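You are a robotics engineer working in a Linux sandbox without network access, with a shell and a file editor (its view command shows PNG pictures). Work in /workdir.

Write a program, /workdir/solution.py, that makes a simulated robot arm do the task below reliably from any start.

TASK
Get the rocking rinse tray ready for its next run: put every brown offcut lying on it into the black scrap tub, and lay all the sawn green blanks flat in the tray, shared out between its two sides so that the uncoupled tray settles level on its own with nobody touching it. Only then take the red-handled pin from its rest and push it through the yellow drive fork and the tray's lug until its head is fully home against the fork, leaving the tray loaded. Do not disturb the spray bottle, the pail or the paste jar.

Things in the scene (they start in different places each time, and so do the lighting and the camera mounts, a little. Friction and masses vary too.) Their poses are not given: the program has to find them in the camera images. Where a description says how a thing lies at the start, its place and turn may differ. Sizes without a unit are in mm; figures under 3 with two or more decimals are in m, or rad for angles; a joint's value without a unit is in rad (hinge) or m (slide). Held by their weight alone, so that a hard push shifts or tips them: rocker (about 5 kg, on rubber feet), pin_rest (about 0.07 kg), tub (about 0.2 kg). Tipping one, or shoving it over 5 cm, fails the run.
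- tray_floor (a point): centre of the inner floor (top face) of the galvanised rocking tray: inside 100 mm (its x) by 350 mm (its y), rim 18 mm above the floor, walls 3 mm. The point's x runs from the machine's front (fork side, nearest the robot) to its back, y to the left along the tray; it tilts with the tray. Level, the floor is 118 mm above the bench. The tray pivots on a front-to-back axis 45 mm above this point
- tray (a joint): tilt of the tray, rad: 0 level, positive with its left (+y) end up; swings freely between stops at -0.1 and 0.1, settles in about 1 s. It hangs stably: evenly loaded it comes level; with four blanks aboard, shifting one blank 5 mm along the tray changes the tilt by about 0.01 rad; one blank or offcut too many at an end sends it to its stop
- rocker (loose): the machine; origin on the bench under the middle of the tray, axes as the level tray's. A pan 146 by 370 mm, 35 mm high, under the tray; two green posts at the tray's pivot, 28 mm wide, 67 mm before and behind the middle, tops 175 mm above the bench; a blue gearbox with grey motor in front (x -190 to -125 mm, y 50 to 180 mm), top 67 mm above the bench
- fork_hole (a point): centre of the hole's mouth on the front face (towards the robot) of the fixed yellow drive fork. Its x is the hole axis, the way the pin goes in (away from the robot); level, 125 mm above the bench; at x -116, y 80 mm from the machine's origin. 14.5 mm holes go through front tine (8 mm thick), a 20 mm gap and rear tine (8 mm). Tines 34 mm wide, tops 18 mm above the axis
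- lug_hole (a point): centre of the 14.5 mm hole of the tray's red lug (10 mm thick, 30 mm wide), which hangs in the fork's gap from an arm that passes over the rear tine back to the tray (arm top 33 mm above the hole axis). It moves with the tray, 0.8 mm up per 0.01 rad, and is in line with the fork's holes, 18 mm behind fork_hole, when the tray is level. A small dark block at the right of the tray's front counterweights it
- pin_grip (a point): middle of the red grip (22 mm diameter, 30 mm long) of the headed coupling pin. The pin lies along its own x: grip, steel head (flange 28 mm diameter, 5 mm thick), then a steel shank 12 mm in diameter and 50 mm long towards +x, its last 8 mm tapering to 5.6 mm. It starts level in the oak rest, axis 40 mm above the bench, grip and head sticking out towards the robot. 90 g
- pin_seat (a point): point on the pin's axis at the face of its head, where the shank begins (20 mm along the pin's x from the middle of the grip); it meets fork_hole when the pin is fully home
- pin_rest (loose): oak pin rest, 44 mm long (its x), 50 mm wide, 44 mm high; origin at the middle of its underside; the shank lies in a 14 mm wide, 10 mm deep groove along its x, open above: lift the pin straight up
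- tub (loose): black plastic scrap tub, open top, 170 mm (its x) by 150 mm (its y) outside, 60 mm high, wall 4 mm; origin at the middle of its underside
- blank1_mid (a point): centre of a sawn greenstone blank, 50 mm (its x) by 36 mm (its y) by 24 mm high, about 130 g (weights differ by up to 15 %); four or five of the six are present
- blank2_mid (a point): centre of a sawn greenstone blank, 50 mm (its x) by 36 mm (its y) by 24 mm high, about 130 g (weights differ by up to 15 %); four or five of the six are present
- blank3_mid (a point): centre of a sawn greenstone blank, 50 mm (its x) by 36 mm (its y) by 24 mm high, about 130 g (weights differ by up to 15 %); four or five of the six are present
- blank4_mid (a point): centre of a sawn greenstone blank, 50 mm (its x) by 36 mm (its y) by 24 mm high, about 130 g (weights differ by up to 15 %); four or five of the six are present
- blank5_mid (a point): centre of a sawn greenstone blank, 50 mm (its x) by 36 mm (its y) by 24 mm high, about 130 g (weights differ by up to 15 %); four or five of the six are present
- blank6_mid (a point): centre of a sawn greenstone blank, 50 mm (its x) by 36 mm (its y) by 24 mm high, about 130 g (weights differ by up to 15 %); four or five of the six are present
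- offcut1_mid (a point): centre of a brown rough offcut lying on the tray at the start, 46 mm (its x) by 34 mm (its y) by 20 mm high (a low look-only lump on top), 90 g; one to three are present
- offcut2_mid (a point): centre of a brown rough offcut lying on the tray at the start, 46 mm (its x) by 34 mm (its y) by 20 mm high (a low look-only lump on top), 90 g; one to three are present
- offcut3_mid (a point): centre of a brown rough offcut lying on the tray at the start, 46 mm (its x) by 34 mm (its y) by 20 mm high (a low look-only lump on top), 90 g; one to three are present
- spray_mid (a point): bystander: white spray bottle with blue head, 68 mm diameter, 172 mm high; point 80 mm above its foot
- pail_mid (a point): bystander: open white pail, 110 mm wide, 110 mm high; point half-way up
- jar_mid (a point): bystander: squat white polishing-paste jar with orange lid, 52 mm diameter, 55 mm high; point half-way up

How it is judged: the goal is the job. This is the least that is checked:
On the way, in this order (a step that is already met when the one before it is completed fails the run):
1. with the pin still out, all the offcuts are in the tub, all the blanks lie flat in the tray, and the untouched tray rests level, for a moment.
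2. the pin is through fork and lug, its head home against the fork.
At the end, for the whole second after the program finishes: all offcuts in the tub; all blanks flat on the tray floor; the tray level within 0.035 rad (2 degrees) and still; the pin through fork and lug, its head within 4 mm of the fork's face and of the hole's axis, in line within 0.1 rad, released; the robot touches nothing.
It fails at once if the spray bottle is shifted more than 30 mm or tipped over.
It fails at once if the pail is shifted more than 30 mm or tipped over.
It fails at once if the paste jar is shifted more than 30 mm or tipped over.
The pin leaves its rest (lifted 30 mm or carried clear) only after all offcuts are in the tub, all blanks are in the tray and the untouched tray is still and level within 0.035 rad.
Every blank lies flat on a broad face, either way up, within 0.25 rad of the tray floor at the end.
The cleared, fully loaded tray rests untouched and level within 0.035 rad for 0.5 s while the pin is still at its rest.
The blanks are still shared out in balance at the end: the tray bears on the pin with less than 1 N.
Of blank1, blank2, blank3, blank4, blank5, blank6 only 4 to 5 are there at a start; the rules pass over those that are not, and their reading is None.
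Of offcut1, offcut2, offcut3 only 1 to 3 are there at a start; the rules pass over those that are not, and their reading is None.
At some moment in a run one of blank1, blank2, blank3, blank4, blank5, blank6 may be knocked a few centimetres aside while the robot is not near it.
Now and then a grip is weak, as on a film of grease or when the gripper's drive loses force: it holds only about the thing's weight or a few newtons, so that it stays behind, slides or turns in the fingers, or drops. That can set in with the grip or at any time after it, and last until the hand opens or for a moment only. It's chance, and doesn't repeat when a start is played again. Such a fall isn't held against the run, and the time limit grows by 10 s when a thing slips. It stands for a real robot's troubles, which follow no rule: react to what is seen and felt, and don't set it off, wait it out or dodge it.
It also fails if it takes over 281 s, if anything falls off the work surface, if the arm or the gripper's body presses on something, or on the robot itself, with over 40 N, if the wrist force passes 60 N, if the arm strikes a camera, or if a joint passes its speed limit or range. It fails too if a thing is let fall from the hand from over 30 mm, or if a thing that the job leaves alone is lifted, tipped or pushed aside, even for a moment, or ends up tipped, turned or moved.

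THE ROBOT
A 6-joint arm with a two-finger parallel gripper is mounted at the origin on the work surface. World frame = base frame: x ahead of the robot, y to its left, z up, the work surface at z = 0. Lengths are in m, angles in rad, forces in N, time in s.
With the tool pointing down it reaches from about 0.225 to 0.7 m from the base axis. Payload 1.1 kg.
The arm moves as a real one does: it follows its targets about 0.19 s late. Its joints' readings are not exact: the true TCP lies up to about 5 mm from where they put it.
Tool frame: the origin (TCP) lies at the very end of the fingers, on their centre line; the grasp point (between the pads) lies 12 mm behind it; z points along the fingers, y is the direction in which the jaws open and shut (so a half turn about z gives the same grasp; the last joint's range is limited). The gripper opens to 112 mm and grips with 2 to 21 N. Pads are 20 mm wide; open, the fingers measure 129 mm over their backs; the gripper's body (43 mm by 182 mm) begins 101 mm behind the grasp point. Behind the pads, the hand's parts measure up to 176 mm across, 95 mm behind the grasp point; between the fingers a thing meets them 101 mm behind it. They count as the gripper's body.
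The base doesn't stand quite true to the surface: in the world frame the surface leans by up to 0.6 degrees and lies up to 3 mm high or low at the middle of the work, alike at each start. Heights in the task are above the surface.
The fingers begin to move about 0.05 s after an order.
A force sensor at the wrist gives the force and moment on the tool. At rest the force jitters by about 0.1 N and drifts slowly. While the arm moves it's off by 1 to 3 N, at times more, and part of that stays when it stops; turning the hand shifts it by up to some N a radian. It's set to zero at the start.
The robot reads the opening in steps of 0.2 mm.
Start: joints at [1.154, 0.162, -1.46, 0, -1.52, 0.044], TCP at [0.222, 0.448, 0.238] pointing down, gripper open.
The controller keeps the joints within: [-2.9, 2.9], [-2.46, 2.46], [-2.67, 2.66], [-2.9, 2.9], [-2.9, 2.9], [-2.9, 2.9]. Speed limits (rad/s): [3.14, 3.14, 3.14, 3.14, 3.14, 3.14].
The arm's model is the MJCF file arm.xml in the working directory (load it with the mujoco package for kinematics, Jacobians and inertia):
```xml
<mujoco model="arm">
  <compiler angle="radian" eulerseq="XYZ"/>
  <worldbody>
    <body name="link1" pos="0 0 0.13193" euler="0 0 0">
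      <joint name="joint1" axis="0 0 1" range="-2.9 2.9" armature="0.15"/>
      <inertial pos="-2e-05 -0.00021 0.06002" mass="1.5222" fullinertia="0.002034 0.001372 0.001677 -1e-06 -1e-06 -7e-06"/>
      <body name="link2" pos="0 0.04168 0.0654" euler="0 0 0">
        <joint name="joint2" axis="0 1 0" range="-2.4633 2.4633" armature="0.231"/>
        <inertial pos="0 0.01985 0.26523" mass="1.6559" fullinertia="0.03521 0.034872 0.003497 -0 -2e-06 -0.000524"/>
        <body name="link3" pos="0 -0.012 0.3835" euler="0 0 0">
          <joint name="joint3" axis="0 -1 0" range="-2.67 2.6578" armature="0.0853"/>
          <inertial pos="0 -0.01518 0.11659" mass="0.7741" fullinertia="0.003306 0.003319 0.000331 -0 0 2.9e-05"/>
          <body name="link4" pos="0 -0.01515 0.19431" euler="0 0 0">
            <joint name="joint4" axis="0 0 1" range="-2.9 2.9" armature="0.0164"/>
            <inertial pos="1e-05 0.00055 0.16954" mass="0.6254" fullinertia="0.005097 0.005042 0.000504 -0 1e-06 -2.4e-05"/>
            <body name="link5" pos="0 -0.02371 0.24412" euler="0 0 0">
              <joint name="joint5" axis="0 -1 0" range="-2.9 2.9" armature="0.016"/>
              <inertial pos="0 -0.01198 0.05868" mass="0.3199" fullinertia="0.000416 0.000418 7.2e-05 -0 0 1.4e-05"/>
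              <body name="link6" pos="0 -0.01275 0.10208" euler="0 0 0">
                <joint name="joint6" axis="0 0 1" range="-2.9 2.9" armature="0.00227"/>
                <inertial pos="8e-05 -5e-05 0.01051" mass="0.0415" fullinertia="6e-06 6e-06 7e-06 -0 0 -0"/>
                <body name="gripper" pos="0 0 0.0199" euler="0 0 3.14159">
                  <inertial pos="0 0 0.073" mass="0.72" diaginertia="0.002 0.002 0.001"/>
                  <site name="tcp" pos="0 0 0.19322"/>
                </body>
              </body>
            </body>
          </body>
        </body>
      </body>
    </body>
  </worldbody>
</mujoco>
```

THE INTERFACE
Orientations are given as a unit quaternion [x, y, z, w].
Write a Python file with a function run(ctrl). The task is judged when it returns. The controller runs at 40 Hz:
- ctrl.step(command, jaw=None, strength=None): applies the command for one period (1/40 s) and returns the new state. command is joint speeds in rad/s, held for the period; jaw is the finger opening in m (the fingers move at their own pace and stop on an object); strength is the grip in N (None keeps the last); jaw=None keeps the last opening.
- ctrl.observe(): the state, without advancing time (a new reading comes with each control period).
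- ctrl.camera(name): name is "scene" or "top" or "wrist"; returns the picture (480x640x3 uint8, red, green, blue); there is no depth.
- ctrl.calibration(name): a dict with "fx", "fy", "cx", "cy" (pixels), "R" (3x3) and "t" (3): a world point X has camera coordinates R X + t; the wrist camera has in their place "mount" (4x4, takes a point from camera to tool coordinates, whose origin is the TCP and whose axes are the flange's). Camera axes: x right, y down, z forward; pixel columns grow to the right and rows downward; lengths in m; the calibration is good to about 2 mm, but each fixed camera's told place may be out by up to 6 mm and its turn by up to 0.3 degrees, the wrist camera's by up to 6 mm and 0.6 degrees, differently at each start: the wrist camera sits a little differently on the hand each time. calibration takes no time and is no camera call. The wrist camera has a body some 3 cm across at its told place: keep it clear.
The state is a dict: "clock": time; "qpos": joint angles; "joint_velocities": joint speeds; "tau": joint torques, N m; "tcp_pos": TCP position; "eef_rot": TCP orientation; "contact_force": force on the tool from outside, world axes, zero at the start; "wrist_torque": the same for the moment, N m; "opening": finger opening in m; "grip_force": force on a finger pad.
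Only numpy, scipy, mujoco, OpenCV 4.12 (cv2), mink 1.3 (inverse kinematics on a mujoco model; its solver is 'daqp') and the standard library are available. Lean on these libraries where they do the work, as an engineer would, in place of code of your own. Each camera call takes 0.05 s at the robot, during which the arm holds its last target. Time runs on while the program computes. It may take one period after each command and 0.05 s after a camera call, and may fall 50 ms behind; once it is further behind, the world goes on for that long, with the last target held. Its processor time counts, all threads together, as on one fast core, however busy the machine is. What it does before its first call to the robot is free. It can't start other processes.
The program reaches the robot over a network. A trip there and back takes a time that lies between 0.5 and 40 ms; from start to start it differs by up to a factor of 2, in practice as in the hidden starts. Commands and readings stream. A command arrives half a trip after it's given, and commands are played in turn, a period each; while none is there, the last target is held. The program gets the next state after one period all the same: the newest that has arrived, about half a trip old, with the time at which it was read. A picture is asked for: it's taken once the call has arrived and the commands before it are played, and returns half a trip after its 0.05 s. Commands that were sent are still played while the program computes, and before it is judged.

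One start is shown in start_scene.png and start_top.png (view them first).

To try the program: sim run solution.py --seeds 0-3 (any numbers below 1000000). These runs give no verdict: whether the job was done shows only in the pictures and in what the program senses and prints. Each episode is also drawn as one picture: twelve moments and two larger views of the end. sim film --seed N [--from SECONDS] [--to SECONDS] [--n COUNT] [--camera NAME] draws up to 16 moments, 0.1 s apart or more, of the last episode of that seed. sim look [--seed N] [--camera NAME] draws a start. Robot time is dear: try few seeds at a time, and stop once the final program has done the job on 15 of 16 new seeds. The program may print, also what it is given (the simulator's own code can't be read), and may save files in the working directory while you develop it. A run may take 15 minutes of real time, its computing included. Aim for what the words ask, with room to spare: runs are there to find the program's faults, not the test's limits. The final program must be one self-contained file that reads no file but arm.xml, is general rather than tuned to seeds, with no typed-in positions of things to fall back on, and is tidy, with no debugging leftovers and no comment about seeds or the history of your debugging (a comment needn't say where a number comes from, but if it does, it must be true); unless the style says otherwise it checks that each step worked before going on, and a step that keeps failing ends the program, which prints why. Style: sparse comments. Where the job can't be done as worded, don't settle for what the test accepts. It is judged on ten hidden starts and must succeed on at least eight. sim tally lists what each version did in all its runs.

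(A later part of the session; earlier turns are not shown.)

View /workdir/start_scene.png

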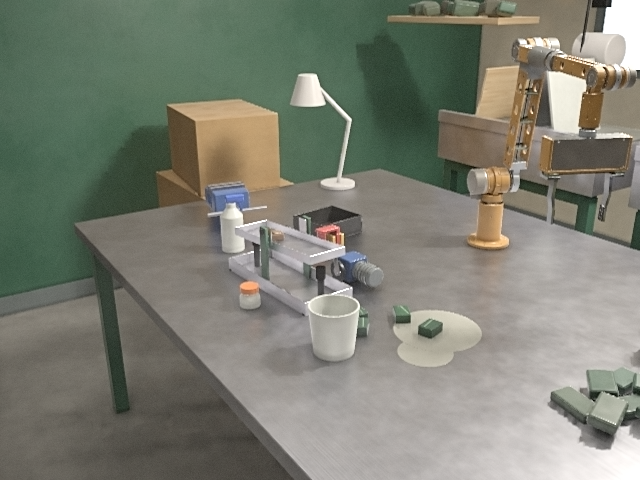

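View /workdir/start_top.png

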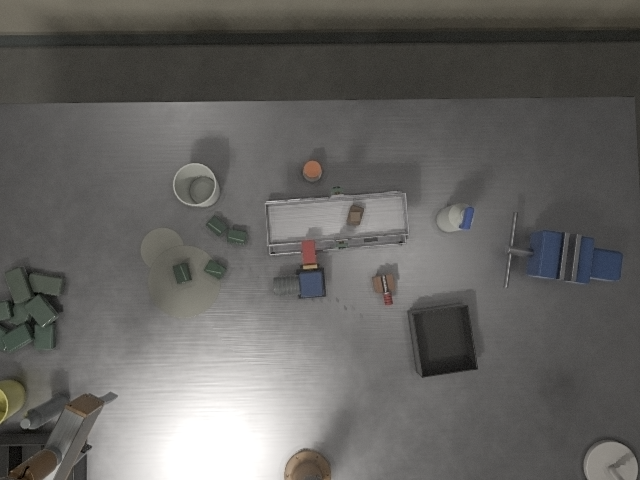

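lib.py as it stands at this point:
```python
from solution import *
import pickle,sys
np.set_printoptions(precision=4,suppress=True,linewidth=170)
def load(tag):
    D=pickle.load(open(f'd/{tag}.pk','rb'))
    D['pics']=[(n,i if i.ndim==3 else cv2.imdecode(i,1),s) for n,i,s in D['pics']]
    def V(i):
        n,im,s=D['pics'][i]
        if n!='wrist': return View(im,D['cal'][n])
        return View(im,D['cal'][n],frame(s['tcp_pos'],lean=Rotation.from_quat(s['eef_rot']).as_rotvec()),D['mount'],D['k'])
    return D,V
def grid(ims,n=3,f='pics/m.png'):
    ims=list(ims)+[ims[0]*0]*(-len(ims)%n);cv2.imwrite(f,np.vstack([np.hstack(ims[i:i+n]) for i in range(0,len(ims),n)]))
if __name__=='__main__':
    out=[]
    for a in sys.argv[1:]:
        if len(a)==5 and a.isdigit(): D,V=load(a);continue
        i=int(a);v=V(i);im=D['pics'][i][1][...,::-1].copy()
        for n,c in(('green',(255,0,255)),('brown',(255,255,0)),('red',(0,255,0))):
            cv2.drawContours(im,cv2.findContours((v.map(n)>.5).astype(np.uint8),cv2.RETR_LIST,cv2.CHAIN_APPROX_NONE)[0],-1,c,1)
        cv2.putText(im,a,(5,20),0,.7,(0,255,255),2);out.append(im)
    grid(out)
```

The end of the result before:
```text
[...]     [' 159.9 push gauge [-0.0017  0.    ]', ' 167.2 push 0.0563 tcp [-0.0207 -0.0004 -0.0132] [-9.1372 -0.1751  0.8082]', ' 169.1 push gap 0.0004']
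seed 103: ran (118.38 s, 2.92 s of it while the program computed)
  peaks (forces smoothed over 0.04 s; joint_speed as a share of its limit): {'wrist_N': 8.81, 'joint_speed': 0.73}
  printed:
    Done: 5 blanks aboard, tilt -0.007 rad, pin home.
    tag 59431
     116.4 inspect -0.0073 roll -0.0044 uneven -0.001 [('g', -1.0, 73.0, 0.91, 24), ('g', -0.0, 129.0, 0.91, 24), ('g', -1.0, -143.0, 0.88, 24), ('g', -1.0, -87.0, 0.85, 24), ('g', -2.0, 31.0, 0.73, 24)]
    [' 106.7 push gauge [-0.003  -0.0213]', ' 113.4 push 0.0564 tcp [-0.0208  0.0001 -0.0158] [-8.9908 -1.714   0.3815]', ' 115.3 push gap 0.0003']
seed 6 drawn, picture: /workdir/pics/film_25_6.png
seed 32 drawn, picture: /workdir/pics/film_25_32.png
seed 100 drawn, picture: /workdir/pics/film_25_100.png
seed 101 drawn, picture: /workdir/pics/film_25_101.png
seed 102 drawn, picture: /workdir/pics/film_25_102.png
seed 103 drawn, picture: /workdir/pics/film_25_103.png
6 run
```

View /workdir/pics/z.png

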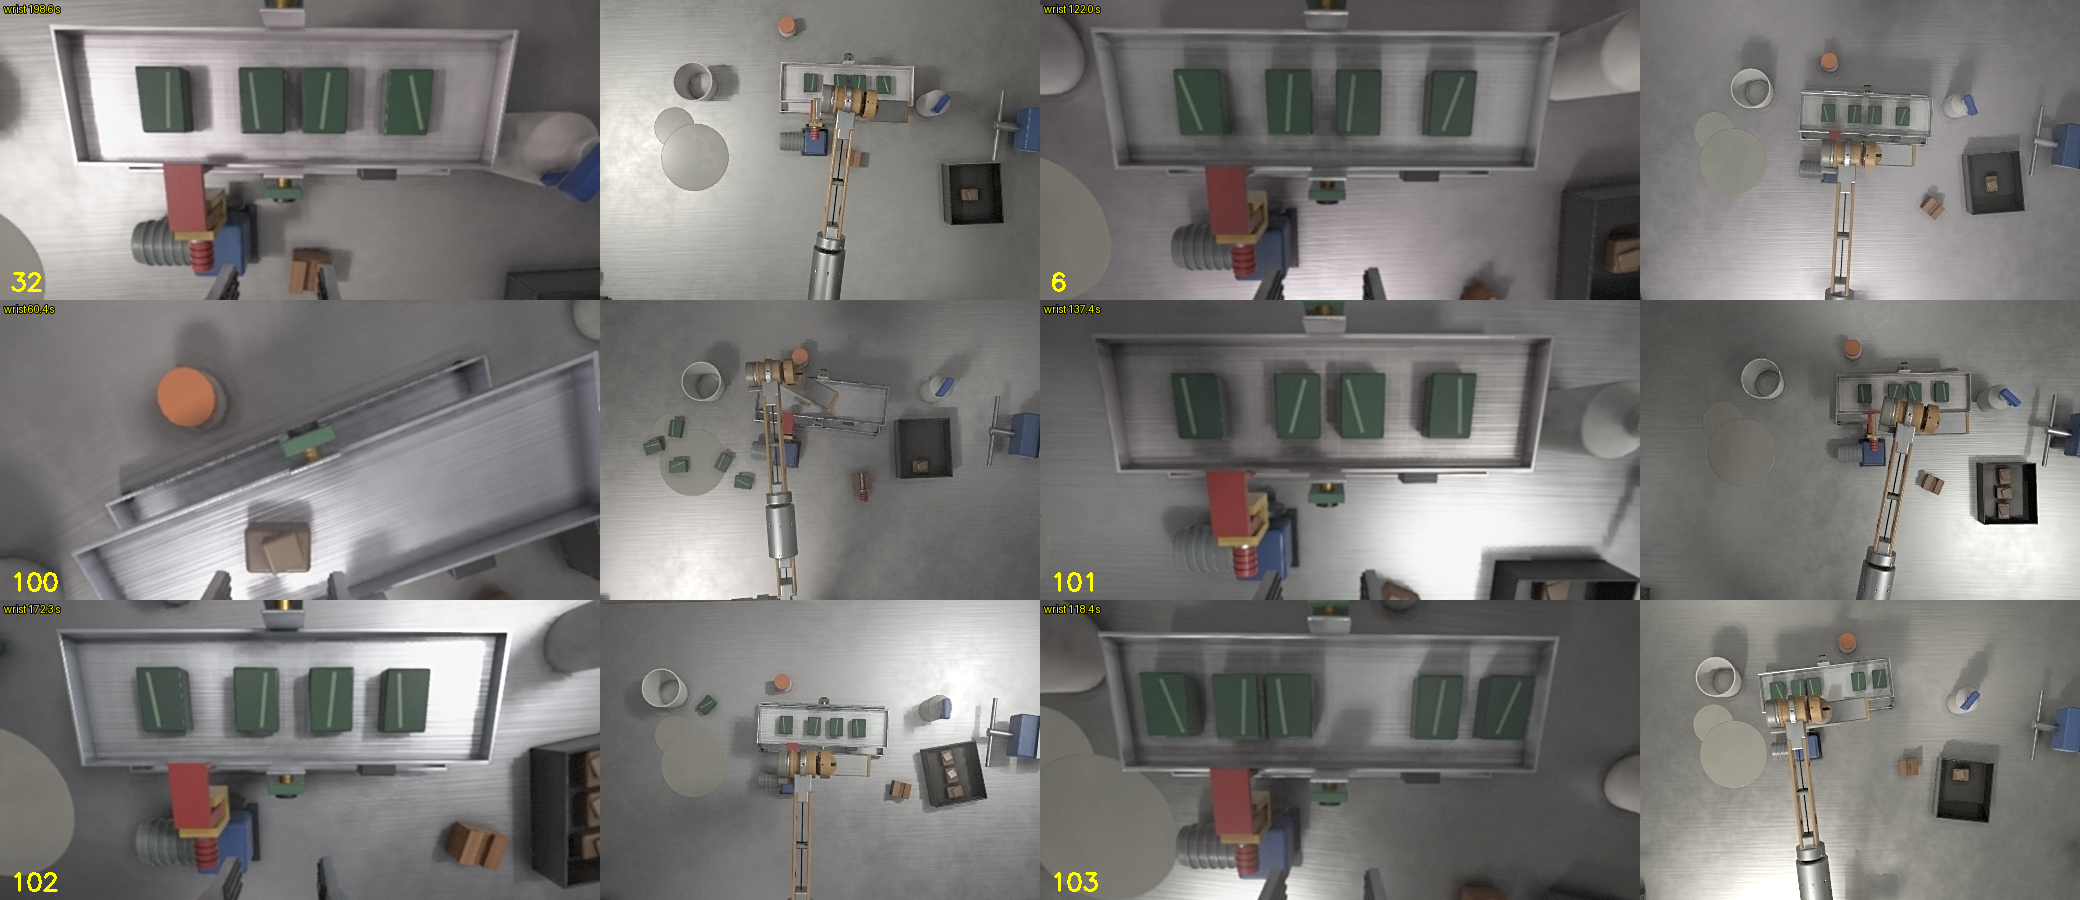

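```bash
cd /workdir; grep -v '  tilt' d/06335.log | sed -n 20,34p | cut -c1-170; echo; grep -v '  tilt' d/17618.log | sed -n 8,14p; echo;  grep -v '  tilt' d/27885.log | cut -c1-170| sed -n '1,3p;18,50p'; echo; grep -v '  tilt' d/63641.log | cut -c1-190; python3 - <<'E'
exec(open('t5.py').read().split('for s in')[0])
D,V=load('27885')
for i,(n,_,s) in enumerate(D['pics']):
    if n=='top':print(i,s['clock'],[(*centre(b)[:2].round(3).tolist(),round(b.quality,2)) for b in job(D['machine'],s['qpos']).on_bench(V(i),BLANKS,.9) if centre(b)[1]<.6])
F=load('06335')[0]['F'];i=np.abs(F[:,6]).argmax();print(F[i-10:i+12,:8])
E
```

```text
  49.7 inspect 0.0161 roll -0.0059 uneven -0.0068 [('g', -0.0, 98.0, 0.91, 24), ('g', -1.0, -99.0, 0.68, 24)]
  53.4   fit green 2 [0.5682 0.4222 0.0085] d [ 0.43   -0.8091  0.9529] [ 0.     -0.     -0.0117] 0.6344 pic 25
  55.4 pick (0.05, 0.068, 0.007) [0.5682 0.4222 0.0285 1.739  0.     0.     0.    ] 0.0499
  59.5   fit green 1 [ 0.6518 -0.0784  0.1808] d [ 0.2815 -0.2416  1.8335] [-0.  0. -0.] 0.6842 pic 26
  61.6 put True [-0.     -0.0259  0.1279]
  64.9 inspect 0.068 roll -0.0059 uneven -0.0063 [('g', -0.0, 98.0, 0.91, 24), ('g', 0.0, -25.0, 0.89, 24), ('g', -1.0, -99.0, 0.68, 24)]
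  68.2   fit green 2 [0.617  0.2465 0.0085] d [-1.0829 -0.0351 -0.3978] [0.     0.     0.0012] 0.6667 pic 31
  68.8   halt [-10.5917  -3.2273  44.8848]
  69.0   halt [-0.7831 -0.0957 14.1058]
  69.0 MISHAP the fingers met something on the way down
  69.0 pick None [ 0.6529  0.2573  0.1052  0.5975  0.225  -0.3307  0.    ] 0.068
  71.0 inspect 0.0667 roll -0.0059 uneven -0.0057 [('g', -0.0, 98.0, 0.91, 24), ('g', 0.0, -25.0, 0.89, 24), ('g', -1.0, -99.0, 0.68, 24)]
  74.2   fit green 2 [0.6168 0.2457 0.0078] d [-2.104   0.2276 -1.0968] [-0.      0.     -0.0041] 0.7054 pic 35
  76.3 pick (0.05, 0.068, -0.0022) [ 0.6141  0.2439  0.0287  0.5853  0.221  -0.3334  0.    ] 0.0499
  79.4   fit green 1 [ 0.6538 -0.0214  0.1782] d [-0.1593  0.0929 -2.6004] [0. 0. 0.] 0.875 pic 36

  19.0 put True [-0.1461 -0.3203  0.0178]
  21.1 inspect -0.0687 roll 0.0 uneven 0.0 [('b', 2.0, 43.0, 0.65, 20)]
  23.4   fit brown 2 [ 0.6888 -0.005   0.1368] d [ 0.1207 -0.0116 -0.0132] [-0.     -0.      0.0079] 0.4828 pic 11
  23.4 MISHAP a block is no longer where it was seen
  23.4 pick None [ 0.6887 -0.0049  0.1849 -0.5024 -0.0674  0.0138  0.    ] 0.0519
  24.6 inspect -0.0698 roll 0.0 uneven 0.0 [('b', 2.0, 43.0, 0.67, 20)]
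  26.9   fit brown 2 [ 0.6891 -0.0052  0.1374] d [ 0.1256 -0.0185 -0.0136] [0.     0.     0.0054] 0.4655 pic 14

   0.0 count 4 M [ 0.6218 -0.0528  0.    ]
   9.5 calib [ 0.6122 -0.0526 -0.0021] [ 0.0001  0.0041 -0.06  ] cam [-0.0022  0.0001 -0.0054] [ 0.0001 -0.0034  0.0052] 0.0022 111.0
   9.5 topshift [-0.0087  0.0007] tub [ 0.472  -0.436  -0.0016]
  42.2 put True [-0.1656 -0.4027  0.0178]
  44.5 inspect -0.0107 roll -0.0 uneven 0.0 []
  45.2 inspect 0.0005 roll -0.0107 uneven 0.0 []
  49.4   fit green 2 [0.3454 0.2797 0.0071] d [ 0.0022 -0.1484 -0.2864] [-0.     -0.      0.0017] 0.8817 pic 21
  51.4 pick (0.05, 0.068, 0.007) [0.3454 0.2797 0.0271 1.934  0.     0.     0.    ] 0.0499
  55.8   fit green 1 [ 0.6084 -0.1488  0.1716] d [-0.6558 -0.1956  0.3878] [ 0. -0. -0.] 0.641 pic 22
  57.8 put True [ 0.     -0.0962  0.1202]
  61.2 inspect 0.101 roll -0.0097 uneven 0.0 [('g', -1.0, -98.0, 0.91, 24)]
  65.0   fit green 2 [0.4144 0.3363 0.0053] d [-0.1094 -0.1206 -1.7325] [-0.      0.     -0.0018] 0.9032 pic 27
  67.0 pick (0.05, 0.068, 0.007) [0.4144 0.3363 0.0253 0.5938 0.     0.     0.    ] 0.0499
  69.2   fit green 1 [0.6186 0.0477 0.1787] d [-0.6489  0.1001 -0.6937] [ 0. -0.  0.] 0.6154 pic 28
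  71.3 put True [0.     0.0994 0.1296]
  74.7 inspect -0.0381 roll -0.0097 uneven 0.016 [('g', -0.0, 99.0, 0.92, 24), ('g', -1.0, -98.0, 0.91, 24)]
  77.9   fit green 2 [0.5186 0.2831 0.0068] d [-0.1756  0.127  -0.2003] [-0.      0.     -0.0068] 0.8495 pic 33
  80.0 pick (0.05, 0.068, 0.007) [0.5186 0.2831 0.0268 0.9954 0.     0.     0.    ] 0.0499
  83.4   fit green 1 [ 0.6118 -0.0909  0.1798] d [-0.567  -0.1481  1.406 ] [ 0. -0. -0.] 0.7436 pic 34
  85.5 put True [-0.     -0.0388  0.128 ]
  88.8 inspect 0.0424 roll -0.0097 uneven 0.0168 [('g', -0.0, 99.0, 0.92, 24), ('g', -1.0, -98.0, 0.91, 24), ('g', -0.0, -37.0, 0.89, 24)]
  92.3 MISHAP no block where the top camera showed one
  95.6 inspect 0.0432 roll -0.0097 uneven 0.0165 [('g', -0.0, 99.0, 0.92, 24), ('g', -1.0, -98.0, 0.91, 24), ('g', -0.0, -37.0, 0.89, 24)]
  99.0 MISHAP no block where the top camera showed one
 102.1 inspect 0.0431 roll -0.0097 uneven 0.0165 [('g', -0.0, 99.0, 0.92, 24), ('g', -1.0, -98.0, 0.91, 24), ('g', -0.0, -37.0, 0.89, 24)]
 106.0   fit green 2 [0.5397 0.4496 0.0053] d [-0.5005  0.0975 -0.1195] [-0.      0.     -0.0082] 0.9032 pic 45
 108.0 pick (0.05, 0.068, 0.007) [0.5397 0.4496 0.0253 0.5247 0.     0.     0.    ] 0.0499
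 111.2   fit green 1 [ 0.6063 -0.1869  0.173 ] d [-0.67   -0.0905  5.073 ] [ 0. -0.  0.] 0.6667 pic 46
 113.3 put True [-0.     -0.1345  0.1163]
 117.6 inspect 0.1008 roll -0.0093 uneven 0.0165 [('g', -0.0, 99.0, 0.92, 24), ('g', -0.0, -37.0, 0.89, 24), ('g', -1.0, -138.0, 0.84, 24), ('g', -1.0, -99.0, 0.71, 24)]
 129.2 inspect 0.101 roll -0.0089 uneven 0.0165 [('g', -0.0, 99.0, 0.92, 24), ('g', -0.0, -37.0, 0.89, 24), ('g', -1.0, -138.0, 0.84, 24), ('g', -1.0, -99.0, 0.71, 24)]
 133.2   fit green 2 [ 0.6043 -0.1862  0.1151] d [ 0.4612 -0.0591 -0.2005] [0.     0.     0.0007] 0.7662 pic 60
 135.2 pick (0.05, 0.068, 0.007) [ 0.6043 -0.1857  0.1351 -1.6127  0.0921 -0.0011  0.    ] 0.0499
 139.0   fit green 1 [ 0.614  -0.031   0.1821] d [-0.1814 -0.0555  1.7147] [-0. -0.  0.] 0.3333 pic 61
 141.1 put True [0.     0.0225 0.13  ]
 145.6 inspect -0.0069 roll -0.0089 uneven 0.0184 [('g', -0.0, 99.0, 0.92, 24), ('g', -0.0, -99.0, 0.91, 24), ('g', -1.0, 23.0, 0.91, 24), ('g', -0.0, -37.0, 0.89, 24)]

   0.0 count 4 M [ 0.7107 -0.1053  0.    ]
   9.7 calib [ 0.7062 -0.1088 -0.0003] [ 0.0001  0.0064 -0.0503] cam [-0.0001 -0.0015  0.002 ] [-0.0002  0.0067 -0.0062] 0.0026 112.0
   9.7 topshift [-0.0028 -0.0024] tub [ 0.396  -0.468   0.0016]
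  10.8 inspect -0.0934 roll -0.0001 uneven 0.0 [('b', -1.0, 85.0, 0.62, 20)]
  13.2   fit brown 2 [ 0.7107 -0.0261  0.12  ] d [ 0.6453  0.8137 -0.2439] [ 0.     -0.     -0.0143] 0.4625 pic 7
  15.2 pick (0.034, 0.052, 0.007) [ 0.7106 -0.0264  0.142  -0.1185 -0.0931  0.0105  0.    ] 0.0339
  18.0   fit brown 1 [ 0.3977 -0.4684  0.0723] d [-0.0794 -0.0193 -0.6221] [-0.  0.  0.] 0.5476 pic 8
  20.1 put True [-0.2918 -0.3743  0.018 ]
  22.5 inspect 0.0084 roll -0.0001 uneven 0.0 []
  23.2 inspect -0.0 roll 0.0084 uneven 0.0 []
  27.1   fit green 2 [0.3211 0.3352 0.0171] d [ 1.7921 -0.7424 -0.6085] [-0.      0.     -0.0219] 0.5699 pic 13
  29.9 MISHAP a block did not come up with the fingers
  29.9 pick None [0.3211 0.3352 0.0371 1.0523 0.     0.     0.    ] 0.068
  32.6 inspect -0.0004 roll 0.0084 uneven 0.0 []
  36.5   fit green 2 [0.3187 0.3359 0.0171] d [-0.7923 -0.1446 -0.5387] [-0.      0.     -0.0247] 0.5054 pic 17
  38.5 pick (0.05, 0.068, 0.007) [0.3187 0.3359 0.0371 1.0601 0.     0.     0.    ] 0.0498
  42.1   fit green 1 [ 0.7027 -0.2034  0.1627] d [-0.1251 -0.     -7.4691] [-0. -0.  0.] 0.1795 pic 18
  43.3   halt [-0.3334  0.7882  5.7306]
  44.0 put True [ 0.     -0.0962  0.1202]
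  47.4 inspect 0.0978 roll 0.0062 uneven 0.0 [('g', -0.0, -97.0, 0.68, 24)]
  51.2   fit green 2 [0.4005 0.2974 0.0152] d [ 0.8343  0.2088 -0.6264] [0.     0.     0.0225] 0.5914 pic 23
  53.2 pick (0.05, 0.068, 0.007) [0.4005 0.2974 0.0352 1.019  0.     0.     0.    ] 0.0498
  55.7   fit green 1 [ 0.7125 -0.0082  0.1723] d [-0.0188 -0.0162 -9.9264] [-0. -0. -0.] 0.6667 pic 24
  58.0 put True [-0.      0.0988  0.1294]
  61.3 inspect -0.025 roll 0.0062 uneven 0.0039 [('g', -3.0, 103.0, 0.7, 36), ('g', -0.0, -97.0, 0.68, 24)]
  65.8   fit green 2 [ 0.7121 -0.0075  0.1269] d [ 0.3713  0.5728 -0.5654] [ 0.     -0.     -0.0341] 0.6907 pic 28
  67.8 pick (0.036, 0.054, 0.007) [ 0.712  -0.0076  0.1469 -0.0534 -0.0185  0.0069  0.    ] 0.0359
  68.9   fit green 1 [ 0.7121 -0.0124  0.1779] d [-0.1707  0.2304 -1.6857] [-0. -0.  0.] 0.6512 pic 29
  71.0 put True [-0.      0.0971  0.1289]
  73.5 inspect -0.0088 roll 0.0062 uneven 0.0021 [('g', -0.0, -97.0, 0.68, 24), ('g', -5.0, 98.0, 0.67, 50)]
  78.0   fit green 2 [ 0.7035 -0.0076  0.1427] d [-0.0201 -0.2838 -0.0282] [-0.     -0.      0.0074] 0.3425 pic 33
  80.7 MISHAP a block did not come up with the fingers
  80.7 pick None [ 0.7049 -0.0077  0.167  -0.0426 -0.0354 -0.7626  0.    ] 0.0539
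  83.4 inspect -0.0276 roll 0.0062 uneven -0.0003 [('g', -5.0, 109.0, 0.68, 36), ('g', -0.0, -97.0, 0.68, 24)]
  87.7   fit green 2 [ 0.7098 -0.0029  0.126 ] d [ 0.2737  0.4659 -0.4344] [ 0.     -0.     -0.0339] 0.7423 pic 37
  89.7 pick (0.036, 0.054, 0.007) [ 0.7098 -0.003   0.146  -0.1719 -0.0211  0.0071  0.    ] 0.0359
  90.8   fit green 1 [ 0.7125 -0.01    0.1802] d [-0.1488  0.1451 -1.466 ] [-0. -0.  0.] 0.6047 pic 38
  93.0 put True [-0.      0.0988  0.1295]
  95.4 inspect -0.0126 roll 0.0062 uneven 0.0031 [('g', -0.0, -97.0, 0.68, 24), ('g', -4.0, 99.0, 0.67, 50)]
  99.8   fit green 2 [ 0.7125 -0.0106  0.1283] d [ 0.4421  0.4407 -0.6378] [ 0.     -0.     -0.0355] 0.7113 pic 42
 101.8 pick (0.036, 0.054, 0.007) [ 0.7125 -0.0106  0.1483 -0.0489 -0.0061  0.0075  0.    ] 0.0359
 102.9   fit green 1 [ 0.7121 -0.0109  0.1784] d [-0.1243  0.1709 -1.4358] [-0.  0.  0.] 0.6512 pic 43
 105.0 put True [-0.      0.0977  0.129 ]
 107.4 inspect -0.0094 roll 0.0062 uneven 0.0056 [('g', -0.0, -97.0, 0.68, 24), ('g', -3.0, 95.0, 0.45, 24)]
 109.5   fit green 2 [ 0.7115 -0.0111  0.114 ] d [  1.4019   1.7935 -15.5598] [ 0.     -0.     -0.0018] 0.8351 pic 47
 111.7 pick (0.036, 0.054, 0.007) [ 0.7115 -0.0111  0.134  -0.0388 -0.0028  0.0073  0.    ] 0.0369
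 112.9   fit green 1 [ 0.7118 -0.0113  0.1793] d [-0.1758  0.6294  0.96  ] [ 0.  0. -0.] 0.5581 pic 48
 114.9 put True [-0.      0.0965  0.1287]
 117.4 inspect -0.0082 roll 0.0062 uneven 0.0039 [('g', -0.0, -97.0, 0.68, 24), ('g', -5.0, 96.0, 0.67, 50)]
 121.8   fit green 2 [ 0.712  -0.0131  0.1289] d [ 0.3662  0.7329 -0.6416] [ 0.     -0.     -0.0369] 0.6598 pic 52
 123.8 pick (0.036, 0.054, 0.007) [ 0.712  -0.0131  0.1489 -0.0564 -0.0016  0.0073  0.    ] 0.0359
 124.9   fit green 1 [ 0.7122 -0.0116  0.1775] d [-0.0882  0.4386 -2.0003] [ 0. -0.  0.] 0.5814 pic 53
 127.0 put True [-0.      0.0971  0.1289]
 129.4 inspect -0.0081 roll 0.0062 uneven 0.0053 [('g', -0.0, -97.0, 0.68, 24), ('g', -3.0, 95.0, 0.46, 24)]
 133.2   fit green 2 [0.5598 0.2564 0.014 ] d [-0.4221  0.0603 -0.5988] [ 0.     -0.     -0.0096] 0.5914 pic 58
 135.2 pick (0.05, 0.068, 0.007) [0.5598 0.2564 0.034  1.4971 0.     0.     0.    ] 0.0499
 139.1   fit green 1 [ 0.7063 -0.139   0.1712] d [-0.2101  0.0657 -5.9431] [0. 0. 0.] 0.4872 pic 59
 140.6   halt [-0.3773  0.1256  3.704 ]
 141.3 put True [ 0.     -0.0318  0.1279]
 144.5 inspect 0.0389 roll 0.0062 uneven 0.0153 [('g', 1.0, -32.0, 0.77, 24), ('g', -0.0, -97.0, 0.68, 24), ('g', -3.0, 95.0, 0.46, 24)]
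 151.2   fit green 2 [0.4587 0.413  0.0158] d [ 1.2184  0.0271 -0.5548] [-0.     -0.      0.0075] 0.5806 pic 66
 153.2 pick (0.05, 0.068, 0.007) [0.4587 0.413  0.0358 1.2075 0.     0.     0.    ] 0.0498
 156.8   fit green 1 [ 0.7089 -0.0897  0.1757] d [-0.2289  0.     -4.6322] [-0. -0.  0.] 0.2051 pic 67
 158.2   halt [-0.5373 -0.1524  3.9721]
 158.9 put True [-0.     0.018  0.13 ]
 162.1 inspect 0.0101 roll 0.0062 uneven 0.0124 [('g', 1.0, -32.0, 0.77, 24), ('g', -0.0, 16.0, 0.73, 24), ('g', -0.0, -97.0, 0.68, 24), ('g', -3.0, 95.0, 0.46, 24)]
 173.4 inspect 0.0077 roll 0.0062 uneven 0.0136 [('g', 1.0, -32.0, 0.77, 24), ('g', -0.0, 16.0, 0.73, 24), ('g', -0.0, -97.0, 0.68, 24), ('g', -3.0, 95.0, 0.46, 24)]
 177.0   fit red 2 [ 0.4614 -0.1181  0.0379] d [ 0.2523 -0.0342 -2.7589] [ 0.     -0.     -0.0152] 0.6607 pic 81
 179.4   ends [-12.8  15. ]
 180.4   ends [-12.8  15. ]
 182.2   ends [-12.6  15. ]
 186.8   halt [-0.6237  0.1644  0.5359]
 186.8 push gauge [-0.003  -0.0177]
 193.4 push 0.0556 tcp [-0.0216 -0.0001 -0.0156] [-9.2969  0.8231  0.5477]
 193.5   halt [-9.4589  0.7705  0.8558]
 195.2   fit red 1 [ 0.6344 -0.0254  0.1553] d [ 0.    -1.249 -0.   ] [ 0. -0. -0.] 0.5217 pic 86
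 195.2 push gap 0.0001
 196.3 inspect 0.0014 roll 0.0062 uneven 0.0168 [('g', 1.0, -32.0, 0.77, 24), ('g', -0.0, 16.0, 0.73, 24), ('g', -0.0, -97.0, 0.68, 24), ('g', -3.0, 95.0, 0.46, 24)]
0 0.05 [(0.67, 0.263, 0.82), (0.355, 0.28, 0.84), (0.525, 0.285, 0.75), (0.422, 0.338, 0.76), (0.548, 0.453, 0.79)]
19 45.2667 [(0.355, 0.28, 0.85), (0.525, 0.285, 0.75), (0.702, 0.293, 0.8), (0.422, 0.338, 0.73), (0.548, 0.453, 0.78)]
25 61.2333 [(0.528, 0.283, 0.74), (0.7, 0.293, 0.8), (0.422, 0.338, 0.73), (0.548, 0.453, 0.79)]
31 74.7333 [(0.525, 0.285, 0.75), (0.702, 0.293, 0.81), (0.548, 0.453, 0.8)]
37 88.8333 [(0.702, 0.293, 0.8), (0.548, 0.453, 0.78)]
40 95.725 [(0.702, 0.293, 0.8), (0.548, 0.453, 0.8)]
43 102.2667 [(0.702, 0.293, 0.79), (0.548, 0.453, 0.79)]
50 117.7333 [(0.702, 0.293, 0.8)]
51 120.5083 [(0.702, 0.293, 0.81)]
66 146.8167 [(0.702, 0.293, 0.81)]
69 151.4917 [(0.702, 0.293, 0.81)]
[[ 68.4      0.6458   0.2561   0.1028 -10.1563  -3.1799  39.2101   0.068 ]
 [ 68.425    0.6458   0.2561   0.1028 -11.4229  -3.518   39.8136   0.068 ]
 [ 68.45     0.6463   0.2562   0.1027  -9.5773  -3.1622  38.5691   0.068 ]
 [ 68.475    0.6469   0.2562   0.1027  -9.8486  -2.7834  39.1773   0.068 ]
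 [ 68.5      0.6475   0.2563   0.1026  -9.9414  -3.0158  39.8124   0.068 ]
 [ 68.525    0.6483   0.2564   0.1026  -9.7711  -3.4072  40.9803   0.068 ]
 [ 68.55     0.6492   0.2565   0.1025  -9.8982  -3.2209  41.3896   0.068 ]
 [ 68.575    0.6501   0.2567   0.1024 -10.7476  -3.2418  42.1367   0.068 ]
 [ 68.6      0.6509   0.2568   0.1023 -10.6563  -3.4009  43.2927   0.068 ]
 [ 68.625    0.6518   0.2568   0.1023 -10.7874  -3.6085  43.908    0.068 ]
 [ 68.65     0.6525   0.2569   0.1022 -10.5917  -3.2273  44.8848   0.068 ]
 [ 68.675    0.6527   0.2569   0.1022 -11.0903  -4.2392  42.9947   0.068 ]
 [ 68.7      0.6527   0.257    0.1025  -9.8471  -3.275   37.264    0.068 ]
 [ 68.725    0.6526   0.2571   0.103   -7.265   -2.5124  29.1009   0.068 ]
 [ 68.75     0.6526   0.2571   0.1037  -4.609   -2.5861  21.8698   0.068 ]
 [ 68.775    0.6525   0.2572   0.1042  -5.0813  -2.2582  18.1438   0.068 ]
 [ 68.8      0.6531   0.2574   0.1047  -4.1551  -1.7111  16.7229   0.068 ]
 [ 68.825    0.6535   0.2576   0.105   -0.7831  -0.0957  14.1058   0.068 ]
 [ 68.85     0.6529   0.2573   0.1052  -1.5663  -1.2516  10.0398   0.068 ]
 [ 68.875    0.6533   0.2576   0.1057   1.3167   0.3448   7.1763   0.068 ]
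 [ 68.9      0.6531   0.2576   0.1059   1.0028   0.1065   5.7883   0.068 ]
 [ 68.925    0.653    0.2575   0.1061   0.94    -0.0504   4.2585   0.068 ]]
```

```bash
cd /workdir; python3 lib.py 63641 20 26 31 12 17618 10 11 06335 30 31 35; sim film --seed 6 --from 66 --to 69 --n 12 --camera wrist
```

View /workdir/pics/m.png

```text
picture: /workdir/pics/part_0_6.png
```

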